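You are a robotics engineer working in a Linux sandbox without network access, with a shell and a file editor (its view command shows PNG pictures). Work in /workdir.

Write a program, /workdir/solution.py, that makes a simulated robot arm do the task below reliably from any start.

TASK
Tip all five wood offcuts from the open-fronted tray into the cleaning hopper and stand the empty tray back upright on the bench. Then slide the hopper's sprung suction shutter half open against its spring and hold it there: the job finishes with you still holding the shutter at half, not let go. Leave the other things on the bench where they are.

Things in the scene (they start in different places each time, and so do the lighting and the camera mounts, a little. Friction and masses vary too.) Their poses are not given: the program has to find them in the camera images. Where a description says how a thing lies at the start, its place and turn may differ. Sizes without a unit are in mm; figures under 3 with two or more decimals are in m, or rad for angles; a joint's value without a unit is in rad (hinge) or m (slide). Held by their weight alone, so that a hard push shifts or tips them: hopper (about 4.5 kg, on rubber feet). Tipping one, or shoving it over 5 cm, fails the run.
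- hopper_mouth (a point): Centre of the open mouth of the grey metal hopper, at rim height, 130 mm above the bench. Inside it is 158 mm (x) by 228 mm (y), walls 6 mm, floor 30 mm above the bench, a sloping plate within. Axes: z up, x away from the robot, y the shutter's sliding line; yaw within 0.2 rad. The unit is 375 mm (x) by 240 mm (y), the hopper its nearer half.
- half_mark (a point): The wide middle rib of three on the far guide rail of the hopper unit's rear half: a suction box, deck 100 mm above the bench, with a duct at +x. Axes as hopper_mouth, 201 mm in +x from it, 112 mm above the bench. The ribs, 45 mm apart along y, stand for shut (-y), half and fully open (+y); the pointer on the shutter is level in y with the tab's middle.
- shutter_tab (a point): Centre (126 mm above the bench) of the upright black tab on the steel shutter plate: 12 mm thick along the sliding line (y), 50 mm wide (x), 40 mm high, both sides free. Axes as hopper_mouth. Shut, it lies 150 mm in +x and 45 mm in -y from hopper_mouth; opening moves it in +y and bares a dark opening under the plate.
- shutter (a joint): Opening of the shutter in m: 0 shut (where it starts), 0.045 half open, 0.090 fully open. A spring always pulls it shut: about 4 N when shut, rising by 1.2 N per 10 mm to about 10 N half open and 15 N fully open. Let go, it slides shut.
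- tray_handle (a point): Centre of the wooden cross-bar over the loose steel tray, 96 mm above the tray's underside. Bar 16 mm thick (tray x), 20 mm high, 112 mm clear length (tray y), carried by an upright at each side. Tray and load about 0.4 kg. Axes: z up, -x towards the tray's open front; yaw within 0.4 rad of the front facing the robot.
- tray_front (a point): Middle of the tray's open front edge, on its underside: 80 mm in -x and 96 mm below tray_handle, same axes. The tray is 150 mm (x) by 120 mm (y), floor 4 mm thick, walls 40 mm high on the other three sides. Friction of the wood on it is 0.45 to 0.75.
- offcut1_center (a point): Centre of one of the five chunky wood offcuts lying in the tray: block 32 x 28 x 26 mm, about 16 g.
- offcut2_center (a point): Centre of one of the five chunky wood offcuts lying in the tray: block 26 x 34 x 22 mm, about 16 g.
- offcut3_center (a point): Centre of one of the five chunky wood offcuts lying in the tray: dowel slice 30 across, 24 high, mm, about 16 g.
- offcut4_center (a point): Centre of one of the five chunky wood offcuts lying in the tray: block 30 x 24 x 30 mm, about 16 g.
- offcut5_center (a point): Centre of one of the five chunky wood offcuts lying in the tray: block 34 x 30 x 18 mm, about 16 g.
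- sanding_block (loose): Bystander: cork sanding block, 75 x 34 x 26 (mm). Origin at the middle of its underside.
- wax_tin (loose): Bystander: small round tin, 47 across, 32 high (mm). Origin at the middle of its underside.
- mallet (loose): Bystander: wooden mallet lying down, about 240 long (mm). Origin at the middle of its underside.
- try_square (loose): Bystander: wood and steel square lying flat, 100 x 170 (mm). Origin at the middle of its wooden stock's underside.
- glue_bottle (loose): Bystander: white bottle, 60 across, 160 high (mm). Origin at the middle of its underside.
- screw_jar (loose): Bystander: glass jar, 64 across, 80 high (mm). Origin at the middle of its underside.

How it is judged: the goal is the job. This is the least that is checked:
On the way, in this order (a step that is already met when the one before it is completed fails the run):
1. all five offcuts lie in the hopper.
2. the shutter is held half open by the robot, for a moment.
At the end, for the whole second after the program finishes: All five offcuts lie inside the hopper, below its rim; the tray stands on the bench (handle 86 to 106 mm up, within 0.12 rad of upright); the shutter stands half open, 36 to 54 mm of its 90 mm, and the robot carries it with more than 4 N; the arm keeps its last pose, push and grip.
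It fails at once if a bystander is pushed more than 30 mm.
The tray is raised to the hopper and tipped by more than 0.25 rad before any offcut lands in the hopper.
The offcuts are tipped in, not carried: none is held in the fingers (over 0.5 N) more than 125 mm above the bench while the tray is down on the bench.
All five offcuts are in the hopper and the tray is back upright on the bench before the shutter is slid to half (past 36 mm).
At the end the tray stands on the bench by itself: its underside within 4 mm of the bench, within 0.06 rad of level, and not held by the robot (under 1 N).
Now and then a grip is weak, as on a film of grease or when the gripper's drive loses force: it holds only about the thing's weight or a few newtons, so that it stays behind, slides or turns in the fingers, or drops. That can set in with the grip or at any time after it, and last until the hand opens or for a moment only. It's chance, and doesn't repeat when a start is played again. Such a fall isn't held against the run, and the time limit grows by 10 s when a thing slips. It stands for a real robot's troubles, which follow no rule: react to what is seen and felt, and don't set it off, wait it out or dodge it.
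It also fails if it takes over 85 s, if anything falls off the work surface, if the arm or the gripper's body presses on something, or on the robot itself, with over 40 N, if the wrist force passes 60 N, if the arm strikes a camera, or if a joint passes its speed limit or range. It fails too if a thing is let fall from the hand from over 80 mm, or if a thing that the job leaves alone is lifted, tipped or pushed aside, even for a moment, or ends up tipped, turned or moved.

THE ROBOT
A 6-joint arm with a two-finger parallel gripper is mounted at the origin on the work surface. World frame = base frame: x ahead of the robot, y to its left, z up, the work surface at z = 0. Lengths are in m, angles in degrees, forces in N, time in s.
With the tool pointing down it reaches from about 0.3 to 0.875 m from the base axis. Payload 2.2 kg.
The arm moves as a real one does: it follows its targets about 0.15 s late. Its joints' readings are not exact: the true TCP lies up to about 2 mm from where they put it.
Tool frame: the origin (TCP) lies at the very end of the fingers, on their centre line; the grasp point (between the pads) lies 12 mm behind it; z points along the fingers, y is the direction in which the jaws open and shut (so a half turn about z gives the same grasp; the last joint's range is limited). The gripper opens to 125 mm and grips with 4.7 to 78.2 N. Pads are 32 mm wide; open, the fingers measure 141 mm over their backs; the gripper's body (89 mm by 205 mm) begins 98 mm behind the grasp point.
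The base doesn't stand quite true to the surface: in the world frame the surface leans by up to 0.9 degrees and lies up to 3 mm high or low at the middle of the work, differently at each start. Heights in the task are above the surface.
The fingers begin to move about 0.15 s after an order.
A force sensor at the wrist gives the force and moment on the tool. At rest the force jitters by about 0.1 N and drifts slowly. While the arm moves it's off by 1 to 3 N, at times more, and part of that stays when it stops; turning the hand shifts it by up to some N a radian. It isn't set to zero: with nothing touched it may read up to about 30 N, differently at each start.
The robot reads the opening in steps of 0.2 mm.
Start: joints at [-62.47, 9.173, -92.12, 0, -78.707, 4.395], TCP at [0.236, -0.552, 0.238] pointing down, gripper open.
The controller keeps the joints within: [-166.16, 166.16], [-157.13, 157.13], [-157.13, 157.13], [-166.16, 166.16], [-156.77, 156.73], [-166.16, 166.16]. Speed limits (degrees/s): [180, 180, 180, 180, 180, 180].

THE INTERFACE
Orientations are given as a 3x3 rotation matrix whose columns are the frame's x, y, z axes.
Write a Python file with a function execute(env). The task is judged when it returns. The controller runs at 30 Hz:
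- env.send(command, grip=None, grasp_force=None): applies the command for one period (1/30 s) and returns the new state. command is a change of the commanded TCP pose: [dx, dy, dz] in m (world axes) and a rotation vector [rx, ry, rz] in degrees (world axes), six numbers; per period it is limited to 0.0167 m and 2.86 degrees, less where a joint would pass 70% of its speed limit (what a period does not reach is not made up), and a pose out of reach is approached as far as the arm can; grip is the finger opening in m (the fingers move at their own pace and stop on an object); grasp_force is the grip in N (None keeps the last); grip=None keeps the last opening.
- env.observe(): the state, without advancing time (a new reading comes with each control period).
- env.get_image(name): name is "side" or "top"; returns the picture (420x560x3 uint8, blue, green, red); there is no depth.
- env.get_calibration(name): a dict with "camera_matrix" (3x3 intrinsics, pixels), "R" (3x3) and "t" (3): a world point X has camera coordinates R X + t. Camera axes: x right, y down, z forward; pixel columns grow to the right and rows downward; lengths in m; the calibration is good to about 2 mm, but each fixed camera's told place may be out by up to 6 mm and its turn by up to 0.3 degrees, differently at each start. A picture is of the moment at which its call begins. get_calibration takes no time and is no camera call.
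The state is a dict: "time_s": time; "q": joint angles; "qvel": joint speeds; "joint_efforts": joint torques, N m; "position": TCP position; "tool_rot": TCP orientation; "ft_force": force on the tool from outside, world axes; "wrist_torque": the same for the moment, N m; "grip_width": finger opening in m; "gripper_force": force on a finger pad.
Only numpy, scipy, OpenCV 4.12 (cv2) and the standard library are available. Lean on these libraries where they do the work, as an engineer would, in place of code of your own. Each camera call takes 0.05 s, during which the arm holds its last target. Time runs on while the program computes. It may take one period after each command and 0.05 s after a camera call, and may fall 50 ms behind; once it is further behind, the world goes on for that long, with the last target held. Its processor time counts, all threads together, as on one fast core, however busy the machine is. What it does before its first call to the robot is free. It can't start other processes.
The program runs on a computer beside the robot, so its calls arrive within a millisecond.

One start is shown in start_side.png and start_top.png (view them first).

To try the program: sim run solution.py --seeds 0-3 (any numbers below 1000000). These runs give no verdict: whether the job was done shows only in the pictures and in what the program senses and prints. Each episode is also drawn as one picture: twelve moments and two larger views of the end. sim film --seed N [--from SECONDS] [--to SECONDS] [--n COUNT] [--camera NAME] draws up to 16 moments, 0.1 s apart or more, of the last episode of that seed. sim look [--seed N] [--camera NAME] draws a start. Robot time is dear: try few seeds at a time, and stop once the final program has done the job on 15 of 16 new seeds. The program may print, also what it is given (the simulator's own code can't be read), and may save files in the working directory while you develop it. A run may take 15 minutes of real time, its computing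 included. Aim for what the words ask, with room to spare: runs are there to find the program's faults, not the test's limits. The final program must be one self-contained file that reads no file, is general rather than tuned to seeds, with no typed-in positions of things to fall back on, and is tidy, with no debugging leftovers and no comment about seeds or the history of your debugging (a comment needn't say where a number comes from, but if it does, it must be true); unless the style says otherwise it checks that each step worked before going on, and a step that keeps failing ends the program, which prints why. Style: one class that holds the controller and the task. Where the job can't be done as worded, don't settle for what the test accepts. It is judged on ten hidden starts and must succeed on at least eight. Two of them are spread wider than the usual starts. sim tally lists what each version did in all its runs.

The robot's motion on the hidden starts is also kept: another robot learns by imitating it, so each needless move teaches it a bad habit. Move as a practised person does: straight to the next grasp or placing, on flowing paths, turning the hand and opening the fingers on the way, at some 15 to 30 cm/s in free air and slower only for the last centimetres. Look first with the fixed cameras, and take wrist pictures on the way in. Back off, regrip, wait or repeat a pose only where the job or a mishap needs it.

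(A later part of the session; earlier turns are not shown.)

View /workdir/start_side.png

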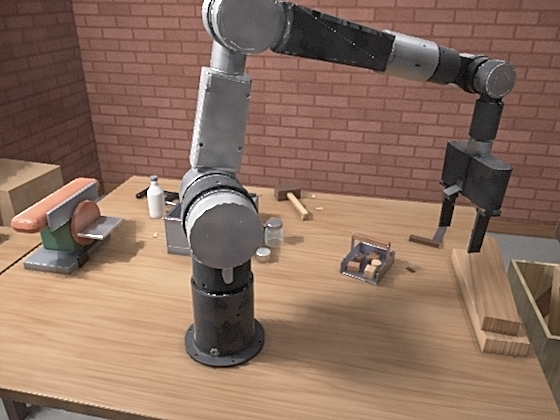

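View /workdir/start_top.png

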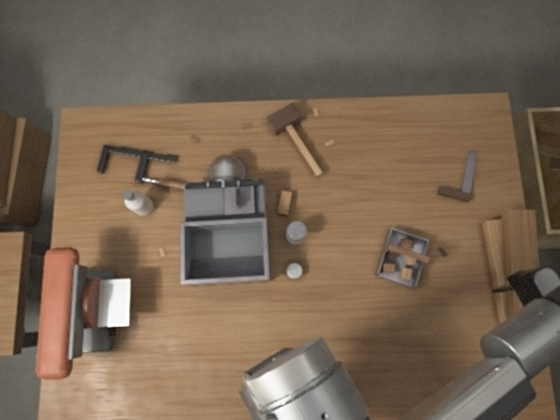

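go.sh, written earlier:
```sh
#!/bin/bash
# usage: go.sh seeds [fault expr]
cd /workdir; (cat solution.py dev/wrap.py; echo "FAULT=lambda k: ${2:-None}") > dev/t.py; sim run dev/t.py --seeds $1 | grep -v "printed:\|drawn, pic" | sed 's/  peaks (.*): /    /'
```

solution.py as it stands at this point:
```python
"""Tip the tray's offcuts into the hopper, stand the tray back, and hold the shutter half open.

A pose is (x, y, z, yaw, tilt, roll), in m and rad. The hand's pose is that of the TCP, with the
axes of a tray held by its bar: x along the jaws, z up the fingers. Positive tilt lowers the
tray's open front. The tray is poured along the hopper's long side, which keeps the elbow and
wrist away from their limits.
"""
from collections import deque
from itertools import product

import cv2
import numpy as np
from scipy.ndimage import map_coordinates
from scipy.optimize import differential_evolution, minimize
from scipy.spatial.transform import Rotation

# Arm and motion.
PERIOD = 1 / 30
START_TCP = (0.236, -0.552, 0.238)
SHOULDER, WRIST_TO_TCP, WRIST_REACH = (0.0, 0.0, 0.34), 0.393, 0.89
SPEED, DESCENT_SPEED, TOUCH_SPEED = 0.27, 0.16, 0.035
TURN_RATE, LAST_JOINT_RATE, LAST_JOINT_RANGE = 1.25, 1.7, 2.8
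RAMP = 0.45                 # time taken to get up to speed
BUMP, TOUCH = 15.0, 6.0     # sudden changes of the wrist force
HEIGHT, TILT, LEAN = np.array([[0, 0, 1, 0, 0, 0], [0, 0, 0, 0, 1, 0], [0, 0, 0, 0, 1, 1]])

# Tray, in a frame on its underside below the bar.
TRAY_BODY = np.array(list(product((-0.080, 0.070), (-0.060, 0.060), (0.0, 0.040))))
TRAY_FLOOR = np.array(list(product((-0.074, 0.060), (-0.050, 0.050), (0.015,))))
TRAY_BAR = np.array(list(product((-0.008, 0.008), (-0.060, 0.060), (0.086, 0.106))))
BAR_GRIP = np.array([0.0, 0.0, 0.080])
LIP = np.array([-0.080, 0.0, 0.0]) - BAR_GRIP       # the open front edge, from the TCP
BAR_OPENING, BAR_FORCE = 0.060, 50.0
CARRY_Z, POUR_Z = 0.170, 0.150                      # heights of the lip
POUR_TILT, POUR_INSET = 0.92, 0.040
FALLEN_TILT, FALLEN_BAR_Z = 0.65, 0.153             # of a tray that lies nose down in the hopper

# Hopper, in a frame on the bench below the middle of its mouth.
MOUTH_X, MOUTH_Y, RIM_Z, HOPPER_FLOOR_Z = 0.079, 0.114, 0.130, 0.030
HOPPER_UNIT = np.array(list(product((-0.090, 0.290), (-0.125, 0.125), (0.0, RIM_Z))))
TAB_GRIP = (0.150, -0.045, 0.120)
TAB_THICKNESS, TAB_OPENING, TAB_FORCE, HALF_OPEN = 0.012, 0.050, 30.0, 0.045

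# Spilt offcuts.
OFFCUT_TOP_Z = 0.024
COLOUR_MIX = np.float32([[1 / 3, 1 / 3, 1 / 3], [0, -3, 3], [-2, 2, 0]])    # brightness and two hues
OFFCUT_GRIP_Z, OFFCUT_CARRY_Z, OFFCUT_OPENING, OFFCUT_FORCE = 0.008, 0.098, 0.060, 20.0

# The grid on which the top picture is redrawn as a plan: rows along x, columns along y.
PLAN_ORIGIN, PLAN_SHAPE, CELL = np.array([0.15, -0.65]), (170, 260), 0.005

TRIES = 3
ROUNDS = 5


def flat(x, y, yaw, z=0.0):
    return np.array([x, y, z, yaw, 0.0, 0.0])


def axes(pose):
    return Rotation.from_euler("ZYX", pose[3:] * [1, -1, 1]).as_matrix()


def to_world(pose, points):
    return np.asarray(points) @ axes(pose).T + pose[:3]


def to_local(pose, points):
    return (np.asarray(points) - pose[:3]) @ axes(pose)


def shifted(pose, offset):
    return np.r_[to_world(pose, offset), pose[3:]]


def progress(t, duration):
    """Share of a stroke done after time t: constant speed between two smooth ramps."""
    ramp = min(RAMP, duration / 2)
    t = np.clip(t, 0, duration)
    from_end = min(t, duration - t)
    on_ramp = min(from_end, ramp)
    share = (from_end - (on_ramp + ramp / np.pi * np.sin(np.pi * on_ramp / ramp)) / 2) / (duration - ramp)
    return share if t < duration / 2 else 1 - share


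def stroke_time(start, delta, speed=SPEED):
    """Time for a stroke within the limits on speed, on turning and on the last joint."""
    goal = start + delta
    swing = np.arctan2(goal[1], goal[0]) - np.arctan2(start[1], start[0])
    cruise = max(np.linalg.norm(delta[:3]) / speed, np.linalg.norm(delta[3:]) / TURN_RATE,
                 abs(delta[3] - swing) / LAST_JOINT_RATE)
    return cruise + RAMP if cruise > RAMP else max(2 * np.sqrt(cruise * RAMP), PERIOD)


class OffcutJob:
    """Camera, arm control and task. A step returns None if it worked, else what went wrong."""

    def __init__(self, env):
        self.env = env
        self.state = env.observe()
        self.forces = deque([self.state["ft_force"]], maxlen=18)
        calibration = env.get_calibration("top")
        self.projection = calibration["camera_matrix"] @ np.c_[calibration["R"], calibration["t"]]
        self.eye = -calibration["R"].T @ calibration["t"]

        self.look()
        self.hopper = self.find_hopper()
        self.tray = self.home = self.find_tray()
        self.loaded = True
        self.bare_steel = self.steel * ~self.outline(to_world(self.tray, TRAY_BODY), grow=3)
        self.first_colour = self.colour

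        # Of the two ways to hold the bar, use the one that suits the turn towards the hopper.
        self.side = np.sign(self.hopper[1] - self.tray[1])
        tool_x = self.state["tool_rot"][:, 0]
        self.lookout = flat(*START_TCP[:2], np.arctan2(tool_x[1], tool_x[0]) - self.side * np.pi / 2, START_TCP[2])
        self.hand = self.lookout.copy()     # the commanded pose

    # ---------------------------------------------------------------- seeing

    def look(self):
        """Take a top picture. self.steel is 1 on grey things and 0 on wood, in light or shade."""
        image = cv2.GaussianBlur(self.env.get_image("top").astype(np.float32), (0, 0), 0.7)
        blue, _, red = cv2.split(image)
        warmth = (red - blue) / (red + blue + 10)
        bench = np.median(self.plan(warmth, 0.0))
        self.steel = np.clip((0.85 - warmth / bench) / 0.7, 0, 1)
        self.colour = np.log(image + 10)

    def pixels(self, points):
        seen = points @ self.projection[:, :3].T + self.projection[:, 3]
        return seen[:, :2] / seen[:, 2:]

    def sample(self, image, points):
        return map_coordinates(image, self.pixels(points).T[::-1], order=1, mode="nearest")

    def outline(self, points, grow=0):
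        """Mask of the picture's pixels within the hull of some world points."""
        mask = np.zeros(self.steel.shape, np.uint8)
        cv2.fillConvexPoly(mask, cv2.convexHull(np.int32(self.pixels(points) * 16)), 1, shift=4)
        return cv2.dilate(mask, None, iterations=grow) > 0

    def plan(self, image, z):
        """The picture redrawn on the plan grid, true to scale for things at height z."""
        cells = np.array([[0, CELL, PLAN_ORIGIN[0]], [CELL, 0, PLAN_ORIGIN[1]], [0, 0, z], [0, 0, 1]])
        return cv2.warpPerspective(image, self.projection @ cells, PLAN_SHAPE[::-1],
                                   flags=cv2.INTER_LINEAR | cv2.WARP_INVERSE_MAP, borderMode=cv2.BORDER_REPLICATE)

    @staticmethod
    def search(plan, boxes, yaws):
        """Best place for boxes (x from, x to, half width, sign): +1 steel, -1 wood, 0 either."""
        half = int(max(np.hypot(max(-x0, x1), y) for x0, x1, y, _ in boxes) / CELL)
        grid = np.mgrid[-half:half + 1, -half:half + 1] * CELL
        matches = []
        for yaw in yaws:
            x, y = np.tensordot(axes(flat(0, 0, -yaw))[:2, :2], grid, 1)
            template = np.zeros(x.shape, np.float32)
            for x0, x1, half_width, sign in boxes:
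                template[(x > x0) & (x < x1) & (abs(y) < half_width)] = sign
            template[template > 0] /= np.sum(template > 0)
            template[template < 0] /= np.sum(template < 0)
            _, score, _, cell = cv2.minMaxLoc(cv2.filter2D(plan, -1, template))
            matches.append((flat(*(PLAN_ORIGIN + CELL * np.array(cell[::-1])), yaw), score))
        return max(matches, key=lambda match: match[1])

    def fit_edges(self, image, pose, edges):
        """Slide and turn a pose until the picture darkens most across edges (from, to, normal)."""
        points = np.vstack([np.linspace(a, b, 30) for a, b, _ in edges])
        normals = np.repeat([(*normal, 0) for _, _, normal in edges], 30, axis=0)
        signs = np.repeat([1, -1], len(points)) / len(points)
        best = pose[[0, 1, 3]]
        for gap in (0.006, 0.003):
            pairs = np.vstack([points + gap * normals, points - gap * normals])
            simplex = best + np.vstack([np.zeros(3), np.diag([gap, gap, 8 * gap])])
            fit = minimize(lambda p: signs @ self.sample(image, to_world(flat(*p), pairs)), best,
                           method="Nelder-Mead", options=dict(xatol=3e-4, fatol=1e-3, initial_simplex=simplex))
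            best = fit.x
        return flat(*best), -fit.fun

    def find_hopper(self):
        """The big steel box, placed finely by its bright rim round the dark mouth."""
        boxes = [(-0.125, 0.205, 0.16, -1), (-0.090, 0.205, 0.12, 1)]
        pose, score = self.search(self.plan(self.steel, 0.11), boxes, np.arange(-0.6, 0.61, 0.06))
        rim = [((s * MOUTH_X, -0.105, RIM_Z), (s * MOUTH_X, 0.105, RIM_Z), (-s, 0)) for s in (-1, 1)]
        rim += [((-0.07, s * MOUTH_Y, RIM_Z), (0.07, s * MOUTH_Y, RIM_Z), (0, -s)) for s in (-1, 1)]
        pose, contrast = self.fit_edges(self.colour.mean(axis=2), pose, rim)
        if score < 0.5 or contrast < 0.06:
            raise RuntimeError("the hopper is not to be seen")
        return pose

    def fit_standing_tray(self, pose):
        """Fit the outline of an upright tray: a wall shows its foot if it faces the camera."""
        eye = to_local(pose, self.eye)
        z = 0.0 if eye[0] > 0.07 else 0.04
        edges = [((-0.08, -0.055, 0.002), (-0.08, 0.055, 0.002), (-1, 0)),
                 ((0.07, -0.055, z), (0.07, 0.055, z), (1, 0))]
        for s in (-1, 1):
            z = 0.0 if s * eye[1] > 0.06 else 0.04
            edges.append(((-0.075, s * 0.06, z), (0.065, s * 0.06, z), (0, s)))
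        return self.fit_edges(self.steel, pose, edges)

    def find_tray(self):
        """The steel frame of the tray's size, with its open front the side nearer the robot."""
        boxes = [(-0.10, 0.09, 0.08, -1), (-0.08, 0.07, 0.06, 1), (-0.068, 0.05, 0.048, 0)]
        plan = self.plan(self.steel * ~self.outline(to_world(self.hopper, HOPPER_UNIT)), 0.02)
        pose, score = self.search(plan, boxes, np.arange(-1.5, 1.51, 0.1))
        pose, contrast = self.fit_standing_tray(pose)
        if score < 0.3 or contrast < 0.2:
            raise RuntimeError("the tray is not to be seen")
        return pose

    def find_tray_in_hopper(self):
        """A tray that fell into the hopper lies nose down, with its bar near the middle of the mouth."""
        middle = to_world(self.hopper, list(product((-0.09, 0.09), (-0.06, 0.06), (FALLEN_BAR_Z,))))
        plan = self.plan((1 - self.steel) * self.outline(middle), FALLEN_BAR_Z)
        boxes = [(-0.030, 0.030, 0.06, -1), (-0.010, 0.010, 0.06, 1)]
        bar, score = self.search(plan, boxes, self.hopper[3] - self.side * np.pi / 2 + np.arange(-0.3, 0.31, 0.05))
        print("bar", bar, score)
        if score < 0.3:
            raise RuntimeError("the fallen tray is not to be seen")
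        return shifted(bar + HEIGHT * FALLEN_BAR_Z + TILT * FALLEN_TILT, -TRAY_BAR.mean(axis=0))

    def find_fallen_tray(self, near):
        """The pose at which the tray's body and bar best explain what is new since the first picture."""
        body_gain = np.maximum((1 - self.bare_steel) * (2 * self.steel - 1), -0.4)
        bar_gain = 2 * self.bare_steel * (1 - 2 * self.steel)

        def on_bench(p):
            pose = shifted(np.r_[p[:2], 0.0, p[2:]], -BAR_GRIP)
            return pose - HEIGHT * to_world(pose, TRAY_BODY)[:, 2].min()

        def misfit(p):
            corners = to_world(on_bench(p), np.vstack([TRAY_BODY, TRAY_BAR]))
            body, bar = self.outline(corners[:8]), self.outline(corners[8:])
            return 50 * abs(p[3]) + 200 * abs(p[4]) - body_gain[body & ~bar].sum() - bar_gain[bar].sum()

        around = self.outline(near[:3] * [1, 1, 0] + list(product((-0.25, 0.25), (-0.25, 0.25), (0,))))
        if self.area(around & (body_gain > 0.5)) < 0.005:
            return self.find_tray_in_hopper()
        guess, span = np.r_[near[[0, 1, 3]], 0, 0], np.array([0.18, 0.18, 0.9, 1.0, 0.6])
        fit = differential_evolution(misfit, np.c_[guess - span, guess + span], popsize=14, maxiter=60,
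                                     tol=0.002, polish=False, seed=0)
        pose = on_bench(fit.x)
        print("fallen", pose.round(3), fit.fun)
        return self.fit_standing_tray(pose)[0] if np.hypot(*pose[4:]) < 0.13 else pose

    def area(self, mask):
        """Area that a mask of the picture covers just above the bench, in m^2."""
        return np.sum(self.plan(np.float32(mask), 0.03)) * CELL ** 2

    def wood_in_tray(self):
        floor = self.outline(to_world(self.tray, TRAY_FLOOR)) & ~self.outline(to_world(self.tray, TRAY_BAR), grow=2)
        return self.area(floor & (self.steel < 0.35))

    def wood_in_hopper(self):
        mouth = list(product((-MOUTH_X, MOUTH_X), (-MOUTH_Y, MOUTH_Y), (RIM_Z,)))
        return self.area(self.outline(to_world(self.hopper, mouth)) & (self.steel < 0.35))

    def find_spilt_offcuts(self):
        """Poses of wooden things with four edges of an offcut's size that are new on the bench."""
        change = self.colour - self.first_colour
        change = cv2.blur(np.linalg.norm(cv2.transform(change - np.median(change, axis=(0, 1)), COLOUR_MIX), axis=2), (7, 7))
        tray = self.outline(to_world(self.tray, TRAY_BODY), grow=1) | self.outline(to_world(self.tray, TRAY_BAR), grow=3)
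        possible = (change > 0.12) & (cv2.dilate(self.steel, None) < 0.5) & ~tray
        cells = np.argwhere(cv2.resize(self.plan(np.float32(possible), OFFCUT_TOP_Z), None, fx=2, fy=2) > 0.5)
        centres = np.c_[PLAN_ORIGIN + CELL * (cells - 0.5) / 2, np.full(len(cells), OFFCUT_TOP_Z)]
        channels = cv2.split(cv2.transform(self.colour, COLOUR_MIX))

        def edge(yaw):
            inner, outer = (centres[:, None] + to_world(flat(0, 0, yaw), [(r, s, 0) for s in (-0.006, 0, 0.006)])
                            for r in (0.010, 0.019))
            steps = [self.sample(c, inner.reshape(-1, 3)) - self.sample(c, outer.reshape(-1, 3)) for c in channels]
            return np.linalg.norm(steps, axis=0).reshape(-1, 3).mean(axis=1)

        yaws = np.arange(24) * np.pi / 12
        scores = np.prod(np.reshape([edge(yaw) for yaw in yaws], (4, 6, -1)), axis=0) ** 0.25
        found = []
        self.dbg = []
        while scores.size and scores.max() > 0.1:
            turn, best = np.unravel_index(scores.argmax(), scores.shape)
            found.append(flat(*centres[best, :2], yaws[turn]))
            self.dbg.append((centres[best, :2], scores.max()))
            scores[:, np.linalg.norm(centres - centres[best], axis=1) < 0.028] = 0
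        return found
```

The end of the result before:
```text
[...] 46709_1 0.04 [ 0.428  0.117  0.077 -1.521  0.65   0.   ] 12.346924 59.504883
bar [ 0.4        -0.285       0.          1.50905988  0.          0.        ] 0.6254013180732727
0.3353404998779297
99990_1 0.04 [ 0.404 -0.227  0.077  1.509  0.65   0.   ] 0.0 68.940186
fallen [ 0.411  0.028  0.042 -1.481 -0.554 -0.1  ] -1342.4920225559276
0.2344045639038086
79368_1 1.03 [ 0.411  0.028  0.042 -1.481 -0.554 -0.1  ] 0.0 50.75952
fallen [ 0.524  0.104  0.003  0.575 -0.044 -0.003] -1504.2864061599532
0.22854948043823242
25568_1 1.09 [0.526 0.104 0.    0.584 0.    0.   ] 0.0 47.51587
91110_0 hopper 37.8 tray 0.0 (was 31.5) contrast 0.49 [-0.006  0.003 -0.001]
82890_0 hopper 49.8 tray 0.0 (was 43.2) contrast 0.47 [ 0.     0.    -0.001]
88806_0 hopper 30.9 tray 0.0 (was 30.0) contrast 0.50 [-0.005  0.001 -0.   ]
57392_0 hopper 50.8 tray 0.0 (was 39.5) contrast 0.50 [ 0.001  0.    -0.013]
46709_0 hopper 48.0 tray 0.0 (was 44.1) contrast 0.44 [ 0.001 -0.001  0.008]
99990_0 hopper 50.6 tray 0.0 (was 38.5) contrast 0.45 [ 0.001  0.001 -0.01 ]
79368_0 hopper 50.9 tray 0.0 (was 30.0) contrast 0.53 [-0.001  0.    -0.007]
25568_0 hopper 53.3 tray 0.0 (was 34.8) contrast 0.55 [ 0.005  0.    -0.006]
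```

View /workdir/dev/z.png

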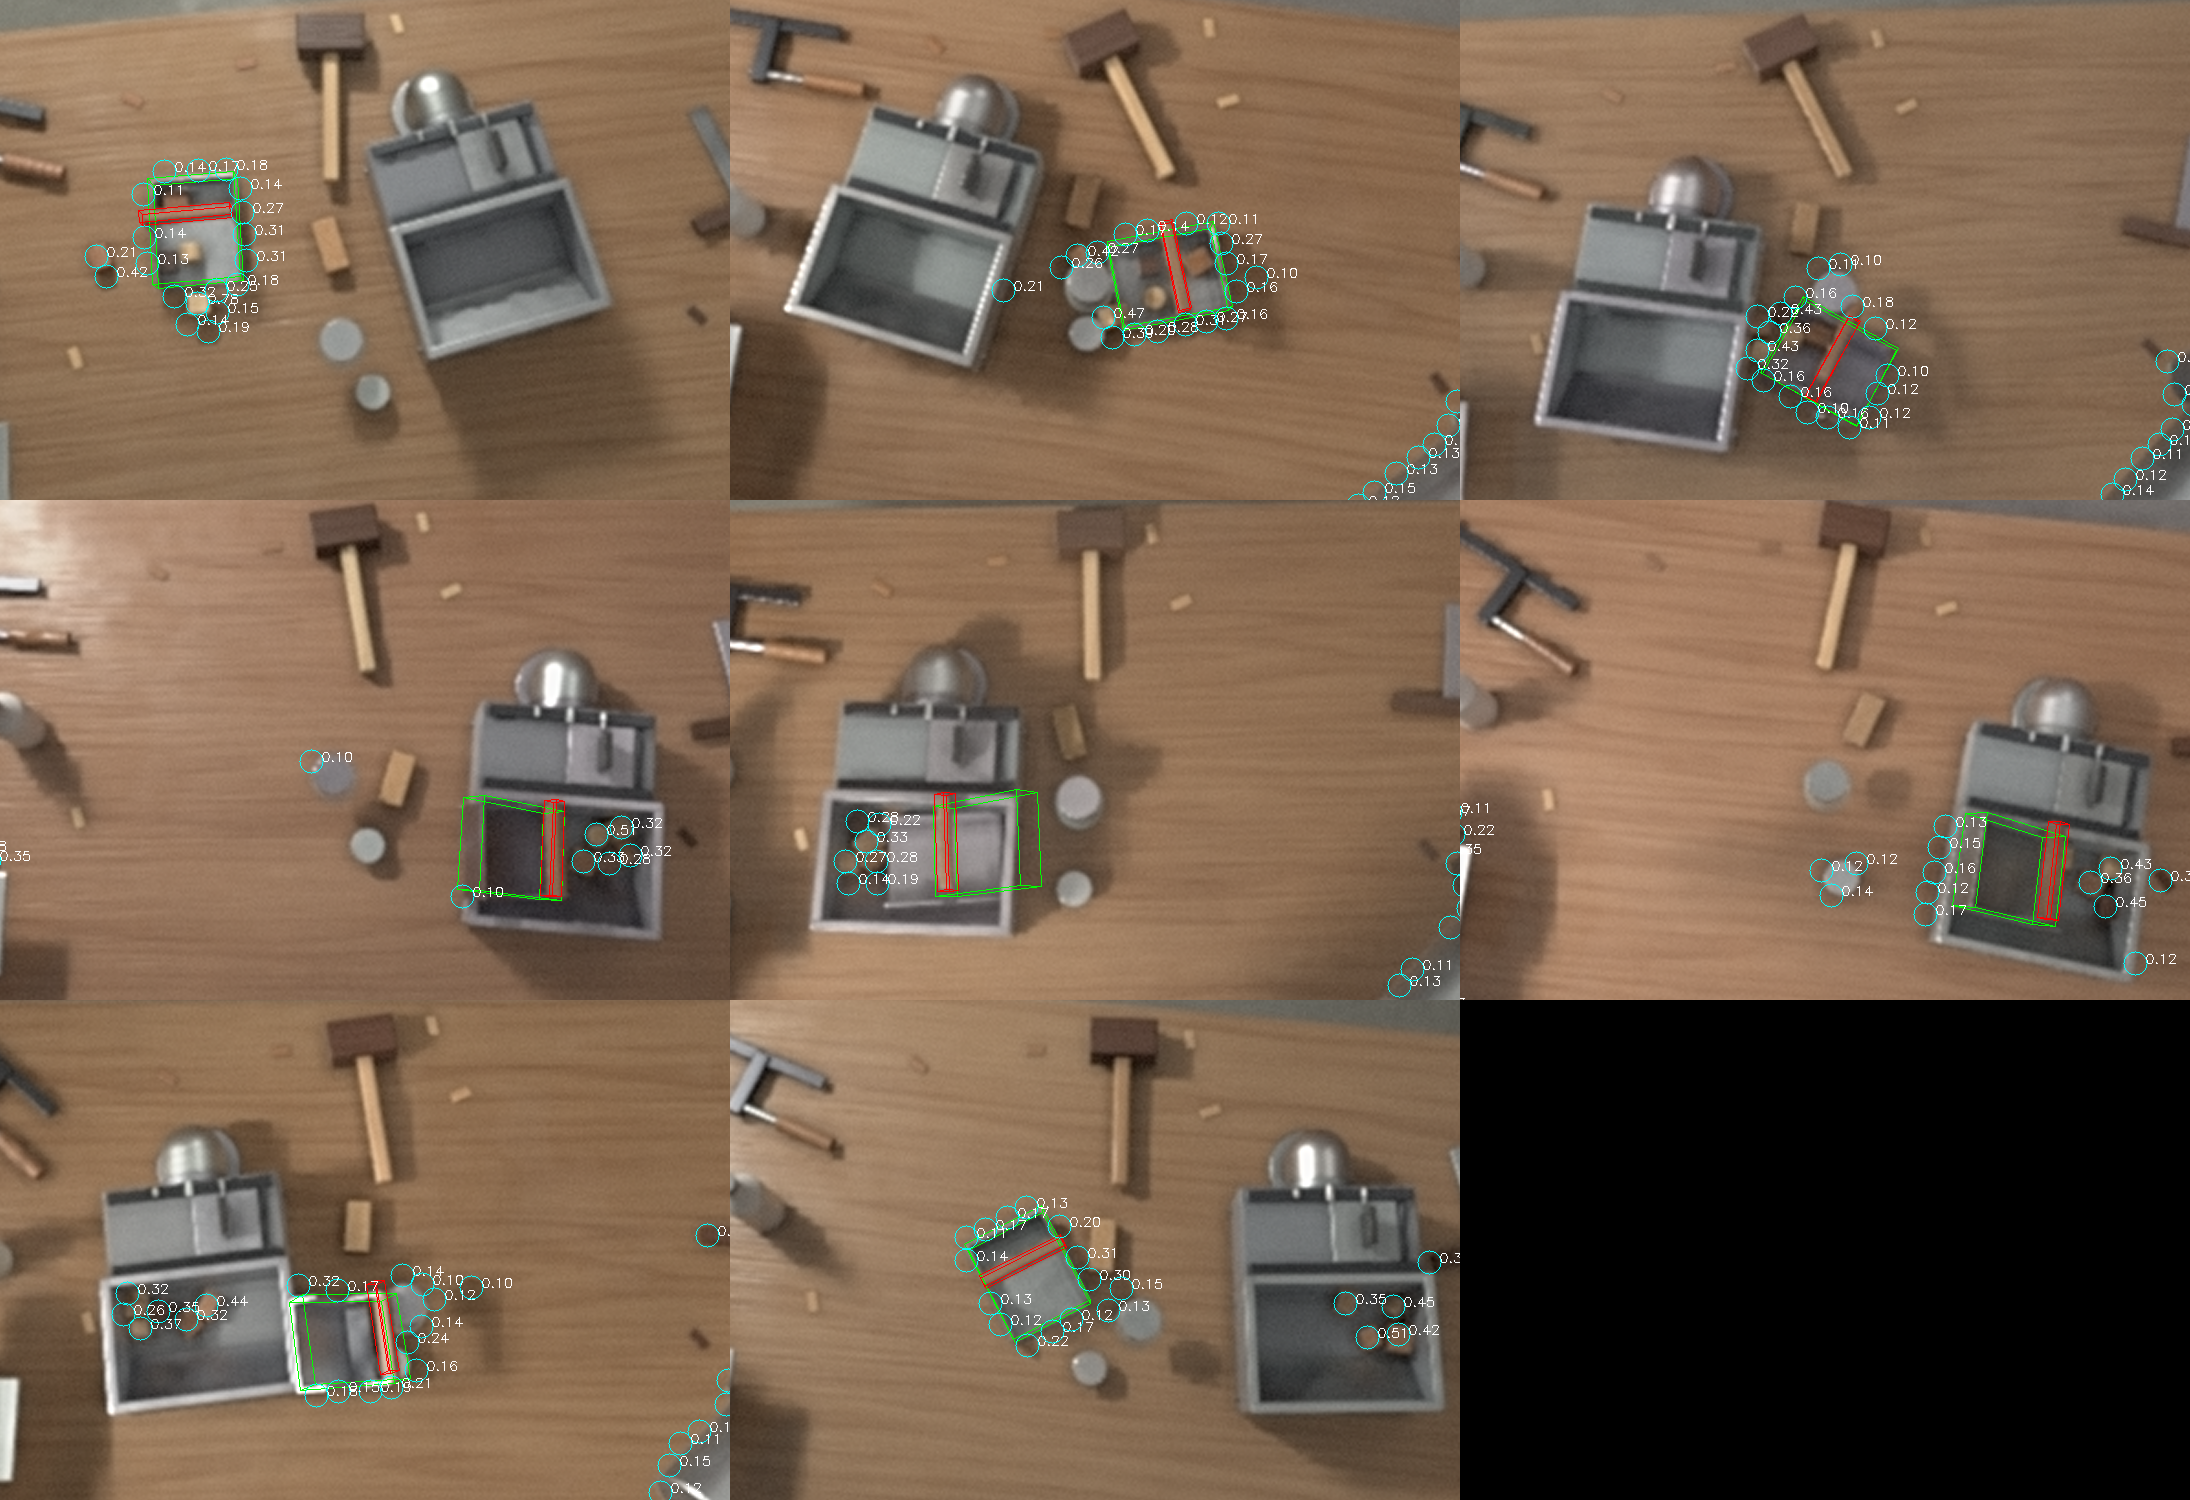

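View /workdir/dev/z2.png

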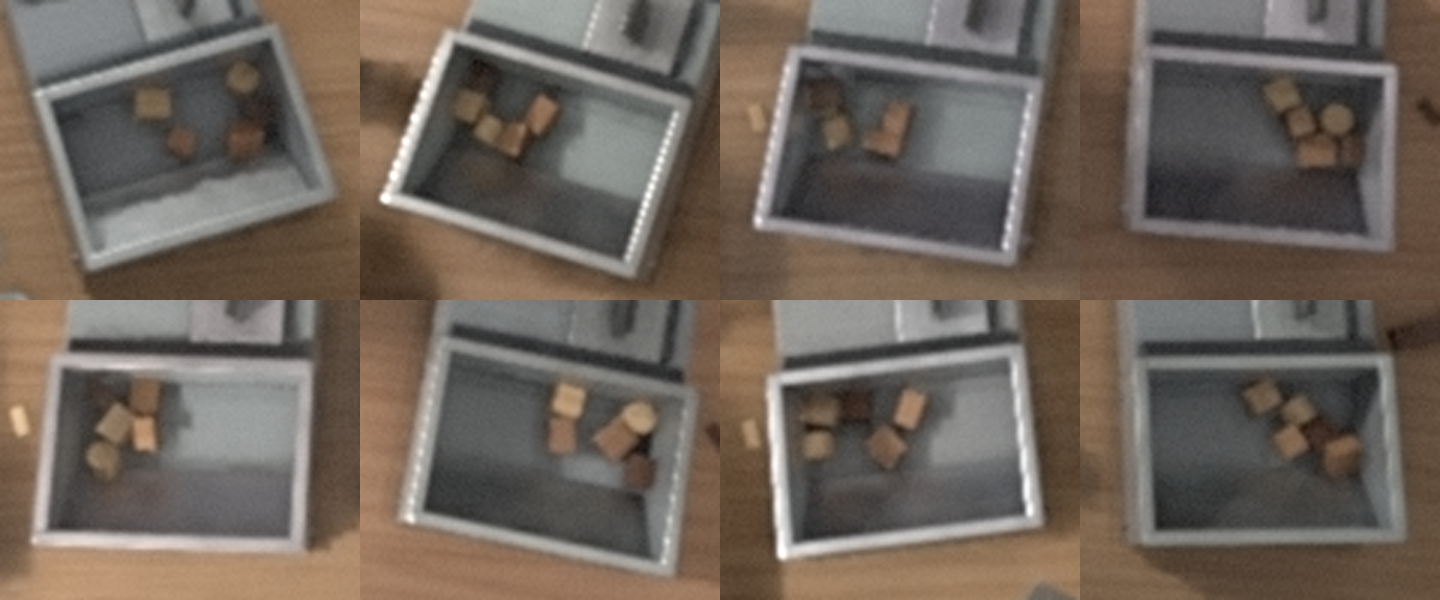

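```bash
cd /workdir; cat >> solution.py <<'E'

    # ---------------------------------------------------------------- moving

    def send(self, hand, grip=None, force=None):
        turn = Rotation.from_matrix(axes(hand) @ axes(self.hand).T).as_rotvec(degrees=True)
        self.state = self.env.send(np.r_[hand[:3] - self.hand[:3], turn], grip, force)
        self.forces.append(self.state["ft_force"])
        self.hand = hand

    def measured_hand(self):
        """The hand's pose as the joints read it, its yaw on the same turn as the commanded one."""
        tool_in_hand = np.array([[0, self.side, 0], [self.side, 0, 0], [0, 0, -1]])
        back = flat(0, 0, -self.hand[3])
        angles = Rotation.from_matrix(axes(back) @ self.state["tool_rot"] @ tool_in_hand).as_euler("ZYX")
        return np.r_[self.state["position"], angles * [1, -1, 1] - back[3:]]

    def force_step(self):
        """The wrist force of the last two periods against that of the half second before."""
        forces = np.array(self.forces)
        return forces[-2:].mean(axis=0) - np.median(forces[:12], axis=0)

    def bumped(self):
        if np.linalg.norm(self.force_step()) > BUMP:
            return "the hand bumped into something"

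    def wait(self, seconds, grip=None, force=None, until=lambda: None):
        for _ in range(round(seconds / PERIOD)):
            self.send(self.hand, grip, force)
            if reason := until():
                return reason

    def glide(self, strokes, pivot=np.zeros(3), grip=None, until=lambda: None):
        """Play overlapping strokes (start, duration, change of pose) of a point fixed to the hand.

        On a bump, or when until() gives a reason, the arm stops where it is and the reason is returned.
        """
        origin = shifted(self.hand, pivot)
        end = max(start + duration for start, duration, _ in strokes)
        for t in np.arange(PERIOD, end + PERIOD, PERIOD):
            pose = origin + sum(delta * progress(t - start, duration) for start, duration, delta in strokes)
            self.send(shifted(pose, -pivot), grip)
            if reason := until() or self.bumped():
                self.send(self.measured_hand())
                return reason

    def move(self, goal, speed=SPEED, grip=None):
        delta = goal - self.hand
        return self.glide([(0, stroke_time(self.hand, delta, speed), delta)], grip=grip)

    def reach(self, goal, clear_z, grip=None):
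        """One flowing move: up to clear_z, across, and in along the fingers."""
        top = max(clear_z, self.hand[2])
        above = shifted(goal, (0, 0, max(top - goal[2], 0) if not goal[4:].any() else 0.09))
        up = HEIGHT * (top - self.hand[2])
        across, down = above - self.hand - up, goal - above
        t_up, t_across = stroke_time(self.hand, up), stroke_time(self.hand, across)
        t_down = stroke_time(above, down, DESCENT_SPEED)
        across_at = max(t_up - RAMP, 0)
        down_at = max(across_at + t_across - max(t_down - 0.65, 0.3), t_up)
        trouble = self.glide([(0, t_up, up), (across_at, t_across, across), (down_at, t_down, down)], grip=grip)
        if not trouble and self.wait(0.3, until=self.arrived) is None:
            self.hand = self.measured_hand()    # the controller dropped part of the commands
            trouble = self.move(goal, DESCENT_SPEED)
        return trouble

    def arrived(self):
        error = self.measured_hand() - self.hand
        return np.linalg.norm(error[:3]) < 0.005 and np.linalg.norm(error[3:]) < 0.04

    def close(self, force, least, most):
        """Close the fingers; tell whether they press properly on a thing of the expected width."""
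        self.wait(0.8, 0.0, force, until=lambda: self.state["gripper_force"] > 0.8 * force)
        return self.state["gripper_force"] > 0.5 * force and least < self.state["grip_width"] < most

    def release(self, opening):
        free = min(self.state["grip_width"] + 0.008, opening - 0.002)
        self.wait(0.6, opening, until=lambda: self.state["grip_width"] > free)

    def can_turn_to(self, pose):
        """Whether the last joint has the range for a pose of the hand."""
        return abs(np.arctan2(pose[1], pose[0]) - pose[3] - self.side * np.pi / 2) < LAST_JOINT_RANGE

    # ---------------------------------------------------------------- the tray

    def tray_lost(self):
        if self.state["grip_width"] < 0.010:
            return TRAY_LOST

    def grip_failing(self):
        if self.state["gripper_force"] < 0.3 * BAR_FORCE:
            return self.tray_lost() or GRIP_WEAK

    def pouring_pose(self):
        """The lip over the mouth, pointing along it, or somewhat towards the robot if reach is short."""
        for skew in np.arange(0, 0.5, 0.05):
            lip = to_world(self.hopper, (0.003 + 0.03 * skew, -self.side * POUR_INSET, POUR_Z))
            pose = np.r_[lip, self.hopper[3] - self.side * (np.pi / 2 - skew), POUR_TILT, 0]
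            wrist = to_world(pose, -LIP + [0, 0, WRIST_TO_TCP])
            if np.linalg.norm(wrist - SHOULDER) < WRIST_REACH:
                break
        return pose

    def grasp_tray(self):
        grasp = shifted(self.tray, BAR_GRIP)
        if not self.can_turn_to(grasp):
            raise RuntimeError("the tray lies turned too far for the wrist")
        trouble = self.reach(grasp, grasp[2] + 0.05, BAR_OPENING)
        if not trouble and not self.close(BAR_FORCE, 0.012, 0.028):
            return "no firm grip on the bar"
        return trouble

    def lifting(self):
        """The stroke that raises the lip to carrying height, levelling the tray unless it is in the hopper."""
        lip = shifted(self.hand, LIP)
        up = HEIGHT * (CARRY_Z - lip[2]) - LEAN * lip * (not self.in_hopper(lip[:3]))
        return lip, up, stroke_time(lip, up)

    def in_hopper(self, point, margin=0.0):
        local = to_local(self.hopper, point)
        return np.all((local > HOPPER_UNIT[0] - margin) & (local < HOPPER_UNIT[-1] + margin), axis=-1)

    def pour(self):
        """Lift the tray, carry it over and tip it about its lip."""
        lip, up, t_up = self.lifting()
        rest = self.pouring_pose() - lip - up
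        tip = rest * (HEIGHT + LEAN)
        across = rest - tip
        across_at, t_across = t_up - RAMP, stroke_time(lip, across, CARRY_SPEED)
        tip_at = max(across_at + t_across - 0.35, t_up)
        strokes = [(0, t_up, up), (across_at, t_across, across), (tip_at, RAMP + abs(tip[4]) / POUR_RATE, tip)]
        trouble = self.glide(strokes, LIP, until=self.grip_failing) or self.wait(0.5, until=self.grip_failing)
        self.loaded = bool(trouble)
        return trouble

    def stand_tray(self):
        """Carry the tray to its place on the bench, lower it until it touches, and let go."""
        lip = shifted(self.hand, LIP)
        goal = shifted(self.home, BAR_GRIP + LIP) + HEIGHT * 0.020
        if np.linalg.norm((goal - lip)[:2]) < 0.02:
            strokes = [(0, stroke_time(lip, goal - lip, DESCENT_SPEED), goal - lip)]
        else:
            rise, down = HEIGHT * (CARRY_Z - lip[2]), HEIGHT * (goal[2] - CARRY_Z)
            level = -LEAN * lip
            across = goal - lip - rise - level - down
            t_rise, t_level = stroke_time(lip, rise), stroke_time(lip, level)
            t_across, t_down = stroke_time(lip, across, CARRY_SPEED), stroke_time(lip, down, DESCENT_SPEED)
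            level_at = max(t_rise - 0.5, 0)
            across_at = level_at + 0.5 * t_level
            strokes = [(0, t_rise, rise), (level_at, t_level, level), (across_at, t_across, across),
                       (across_at + t_across - RAMP, t_down, down)]
        feel_at = strokes[-1][0] + strokes[-1][1] - RAMP
        strokes.append((feel_at, RAMP + 0.060 / TOUCH_SPEED, HEIGHT * -0.060))

        def touched():
            low = self.state["position"][2] < BAR_GRIP[2] + 0.035
            return self.tray_lost() or (low and self.force_step()[2] > TOUCH and TOUCHED)

        outcome = self.glide(strokes, LIP, until=touched)
        if outcome not in (TOUCHED, TRAY_LOST):
            raise RuntimeError(f"the tray cannot be stood down: {outcome or 'no bench was felt'}")
        if outcome == TRAY_LOST:
            return outcome
        self.tray = self.home
        self.wait(PERIOD, BAR_OPENING)
        self.look()     # the hopper is in full view while the fingers open
        self.release(BAR_OPENING)

    def empty_tray(self):
        """Take the tray, pour it if it is loaded and stand it down; grip anew if the grip was weak."""
        for _ in range(TRIES):
            if trouble := self.grasp_tray():
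                return trouble
            trouble = self.pour() if self.loaded else None
            if trouble == GRIP_WEAK:
                trouble = self.wait(0.1, until=self.tray_lost) or trouble
            if trouble == TRAY_LOST and self.hand[2] < self.tray[2] + BAR_GRIP[2] + 0.07:
                print("The tray stayed behind; gripping it again.")
                self.release(BAR_OPENING)
                continue
            if trouble == TRAY_LOST or self.stand_tray() == TRAY_LOST:
                return TRAY_LOST
            if not trouble:
                return None
            print(f"Stood the tray down to grip it again: {trouble}.")
        return "the grip on the tray keeps failing"

    def check_hopper(self):
        if self.wood_in_hopper() < 3 * OFFCUT_AREA:
            return "too little wood is seen in the hopper"

    def check_tray(self):
        self.look()
        self.tray, contrast = self.fit_standing_tray(self.home)
        if contrast < 0.25 or np.linalg.norm(self.tray[:2] - self.home[:2]) > 0.03:
            return "the tray does not stand where it was put"
        if self.wood_in_tray() > 0.4 * OFFCUT_AREA:
            return "the tray is not empty"

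    # ---------------------------------------------------------------- after a mishap

    def survey(self):
        """Clear the camera's view, find the tray, and put spilt offcuts back into it."""
        near = self.hand
        self.release(BAR_OPENING)
        self.move(shifted(self.hand, (0, 0, 0.05)))
        if trouble := self.reach(self.lookout, 0.24):
            raise RuntimeError(trouble)
        self.look()
        self.tray = self.find_fallen_tray(near)
        self.loaded |= self.wood_in_tray() > 0.4 * OFFCUT_AREA
        upright = not self.tray[4:].any()
        if upright and np.linalg.norm(self.tray[:2] - self.home[:2]) < 0.12:
            self.home = self.tray
        spilt = self.find_spilt_offcuts()
        print("spilt", self.dbg, self.loaded)
        if upright and spilt:
            self.refill_tray(spilt)
        return spilt

    def offcut_grasp(self, offcut, others):
        """The grasp with most room round the fingers that keeps the hand off the hopper, or None."""
        fingers = list(product((-0.040, -0.032, -0.024, 0.024, 0.032, 0.040), (-0.018, 0, 0.018), (0.012,)))
        body = list(product(np.linspace(-0.105, 0.105, 8), (-0.045, 0, 0.045), (0.110,)))
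        options = []
        for turn, roll in product(np.arange(-12, 13) * np.pi / 12, (0.0, -0.5, 0.5)):
            grasp = offcut + [0, 0, OFFCUT_GRIP_Z + 0.012 * abs(roll), turn, 0, roll]
            tips = to_world(grasp, fingers)
            crowding = self.sample(self.steel, tips).mean() + sum(
                np.mean(np.linalg.norm(tips[:, :2] - other[:2], axis=1) < 0.02) for other in others)
            if crowding < 0.2 and self.can_turn_to(grasp) and not self.in_hopper(to_world(grasp, body), 0.015).any():
                awkward = 0.05 * abs(np.sin(2 * turn)) + 0.2 * abs(roll) + 0.02 * abs(grasp[3] - self.tray[3])
                options.append((crowding + awkward, grasp))
        return min(options, key=lambda option: option[0])[1] if options else None

    def refill_tray(self, spilt):
        """Lay offcuts on bare spots of the tray, passing low and on their own side of the bar."""
        spots = [(x, y, 0.02) for x in (-0.045, 0.040) for y in (-0.025, 0.025)]
        bare = [self.steel[self.outline(to_world(self.tray, spot + 0.015 * np.array(list(product((-1, 1), (-1, 1), (0,))))))].mean()
                for spot in spots]
        for offcut in spilt:
            grasp = self.offcut_grasp(offcut, [other for other in spilt if other is not offcut])
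            if grasp is None:
                continue
            x, y, _ = to_local(self.tray, offcut[:3])
            choice = max((0, 1) if x < 0 else (2, 3), key=bare.__getitem__)
            drop = shifted(self.tray, spots[choice]) + HEIGHT * (0.022 * (bare[choice] < 0.6))
            carry = HEIGHT * (OFFCUT_CARRY_Z - grasp[2])
            beside = shifted(self.tray, (np.sign(x) * max(abs(x), 0.065), y, OFFCUT_CARRY_Z))
            beside[3] = drop[3] = min((self.tray[3] + k * np.pi / 2 for k in (-1, 1)),
                                      key=lambda yaw: abs(yaw - grasp[3]) + 9 * (not self.can_turn_to(flat(*drop[:2], yaw))))
            if self.in_hopper(np.linspace(beside[:3], drop[:3], 12), 0.02).any():
                continue
            if not self.reach(grasp, 0.19, OFFCUT_OPENING) and self.close(OFFCUT_FORCE, 0.014, 0.048):
                if not (self.move(grasp + carry) or self.move(beside) or self.reach(drop, OFFCUT_CARRY_Z)):
                    bare[choice] -= 1
                    self.loaded = True
            self.release(self.state["grip_width"] + 0.012)
            self.move(self.hand + HEIGHT * (0.13 - self.hand[2]))

    # ---------------------------------------------------------------- the shutter

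    def reach_tab(self):
        grasp = shifted(self.hopper, TAB_GRIP)
        grasp[3] -= self.side * np.pi / 2
        return self.reach(grasp, 0.19, TAB_OPENING)

    def hold_shutter_half_open(self):
        """Feel the tab with the trailing finger, then slide it on by half its travel while closing on it."""
        line = np.r_[axes(self.hopper)[:, 1], 0, 0, 0]

        def finger():
            return self.state["position"] @ line[:3] - self.state["grip_width"] / 2

        free_force = np.mean(np.array(self.forces)[-3:], axis=0)
        for _ in range(round(0.040 / TOUCH_SPEED / PERIOD)):
            self.send(self.hand + line * TOUCH_SPEED * PERIOD)
            if self.state["gripper_force"] > 0.4:
                break
        else:
            raise RuntimeError("the shutter's tab was not felt")
        half = finger() + HALF_OPEN
        travel = half + TAB_THICKNESS / 2 + ARM_GIVE - self.hand[:3] @ line[:3]
        start, steps = self.hand, round(2 * travel / TOUCH_SPEED / PERIOD)
        for share in np.linspace(0, 1, steps + 1)[1:]:
            self.send(start + line * travel * share * (2 - share), TAB_OPENING * (1 - share), TAB_FORCE)
            if trouble := self.bumped():
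                raise RuntimeError(f"the shutter jams: {trouble}")

        for _ in range(2 * TRIES):
            self.wait(0.4)
            pinched = abs(self.state["grip_width"] - TAB_THICKNESS) < 0.003 and self.state["gripper_force"] > 0.5 * TAB_FORCE
            short = half - finger()
            pull = (free_force - self.state["ft_force"]) @ line[:3]
            if not pinched:
                print("The grip on the tab is weak; gripping it again.")
                self.release(min(self.state["grip_width"] + 0.012, 0.12))
                self.close(TAB_FORCE, 0.009, 0.015)
            elif abs(short) > 0.003:
                self.move(self.hand + line * short, TOUCH_SPEED)
            elif pull < 4.0:
                raise RuntimeError("the shutter's spring is not felt")
            else:
                print(f"Holding the shutter {1000 * (HALF_OPEN - short):.0f} mm open against {pull:.1f} N.")
                return
        raise RuntimeError("the shutter cannot be held at half")

    # ---------------------------------------------------------------- the job

    def run(self):
        may_have_spilt = False
        for _ in range(ROUNDS):
            trouble = self.empty_tray()
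            may_have_spilt |= trouble == TRAY_LOST and self.loaded
            if not (trouble or may_have_spilt):
                trouble = self.check_hopper() or self.reach_tab() or self.check_tray()
                if not trouble:
                    break
            print(f"Taking a fresh look: {trouble or 'offcuts may have been spilt'}.")
            spilt = self.survey()
            if not (spilt or self.loaded) and self.tray is self.home:
                if trouble := self.reach_tab():
                    raise RuntimeError(trouble)
                break
        else:
            raise RuntimeError("the offcuts are not all in the hopper after several tries")
        self.hold_shutter_half_open()


def execute(env):
    try:
        OffcutJob(env).run()
    except RuntimeError as reason:
        print(f"Stopped: {reason}.")
E
python3 - <<'E'
s=open('/workdir/solution.py').read()
s=s.replace("SPEED, DESCENT_SPEED, TOUCH_SPEED = 0.27, 0.16, 0.035","SPEED, CARRY_SPEED, DESCENT_SPEED, TOUCH_SPEED = 0.27, 0.24, 0.16, 0.035")
s=s.replace("BUMP, TOUCH = 15.0, 6.0     # sudden changes of the wrist force\n","BUMP, TOUCH = 15.0, 5.0     # sudden changes of the wrist force\nARM_GIVE = 0.004            # under the shutter's spring\n")
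s=s.replace("POUR_TILT, POUR_INSET = 0.92, 0.040","POUR_TILT, POUR_RATE, POUR_INSET = 0.92, 0.63, 0.040")
s=s.replace("OFFCUT_TOP_Z = 0.024","OFFCUT_TOP_Z, OFFCUT_AREA = 0.024, 0.0007")
s=s.replace("ROUNDS = 5\n",'ROUNDS = 5\nTRAY_LOST, GRIP_WEAK, TOUCHED = "the tray left the fingers", "the grip went weak", "touched"\n')
s=s.replace("scores = np.prod(np.reshape([edge(yaw) for yaw in yaws], (4, 6, -1)), axis=0) ** 0.25","scores = np.prod(np.reshape([edge(yaw) for yaw in yaws], (4, 6, -1)), axis=0) ** 0.25")
s=s.replace("scores.max() > 0.1:","scores.max() > 0.36:")
s=s.replace("< 0.5) & ~tray","< 0.5) & ~tray & ~self.outline(to_world(self.hopper, HOPPER_UNIT))")
open('/workdir/solution.py','w').write(s)
E
dev/go.sh 10-13
# spill pictures for tuning the stray finder
(cat solution.py dev/wrap.py; cat <<'E'
FAULT=lambda k: None
def _execute(env):
    j=OffcutJob(env); j.grasp_tray(); h=j.hand.copy(); lip=shifted(h,LIP)
    goal=flat(0.37,np.sign(h[1])*0.25,np.arctan2(np.sign(h[1])*.25,.37)-j.side*1.3,0.05); d=goal-lip; T=stroke_time(lip,d)
    j.glide([(0,.8,d*HEIGHT),(.5,T,d*(1-HEIGHT)),(T+.5,1.4,TILT*.9)],LIP); j.wait(.4); j.stand_tray(); j.move(j.hand+HEIGHT*.08); j.reach(j.lookout,.24)
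E
) > dev/spill.py; sim run dev/spill.py --seeds 10,11,12,13,14 | grep -E "seed.*ran|log|rror"
```

```text
seed 10: ran (20.0 s, 0.12 s of it while the program computed)
    {'wrist_N': 11.75, 'joint_speed': 0.66}
    key 50257 fault None
    Holding the shutter 46 mm open against 10.2 N.
    log 50257_0
seed 11: ran (20.37 s, 0.12 s of it while the program computed)
    {'wrist_N': 10.52, 'joint_speed': 0.53}
    key 72053 fault None
    Holding the shutter 45 mm open against 10.0 N.
    log 72053_0
seed 12: ran (22.12 s, 0.1 s of it while the program computed)
    {'wrist_N': 11.14, 'joint_speed': 0.66}
    key 37926 fault None
    Holding the shutter 45 mm open against 10.2 N.
    log 37926_0
seed 13: ran (23.56 s, 0.11 s of it while the program computed)
    {'wrist_N': 15.8, 'joint_speed': 0.59}
    key 96868 fault None
    Holding the shutter 45 mm open against 10.1 N.
    log 96868_0
4 run
seed 10: ran (18.08 s, 0.12 s of it while the program computed)
    log 50257_1
seed 11: ran (16.42 s, 0.12 s of it while the program computed)
    log 72053_1
seed 12: ran (20.94 s, 0.11 s of it while the program computed)
    log 37926_1
seed 13: ran (20.11 s, 0.14 s of it while the program computed)
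    log 96868_1
seed 14: ran (19.08 s, 0.12 s of it while the program computed)
    log 72996_0
```

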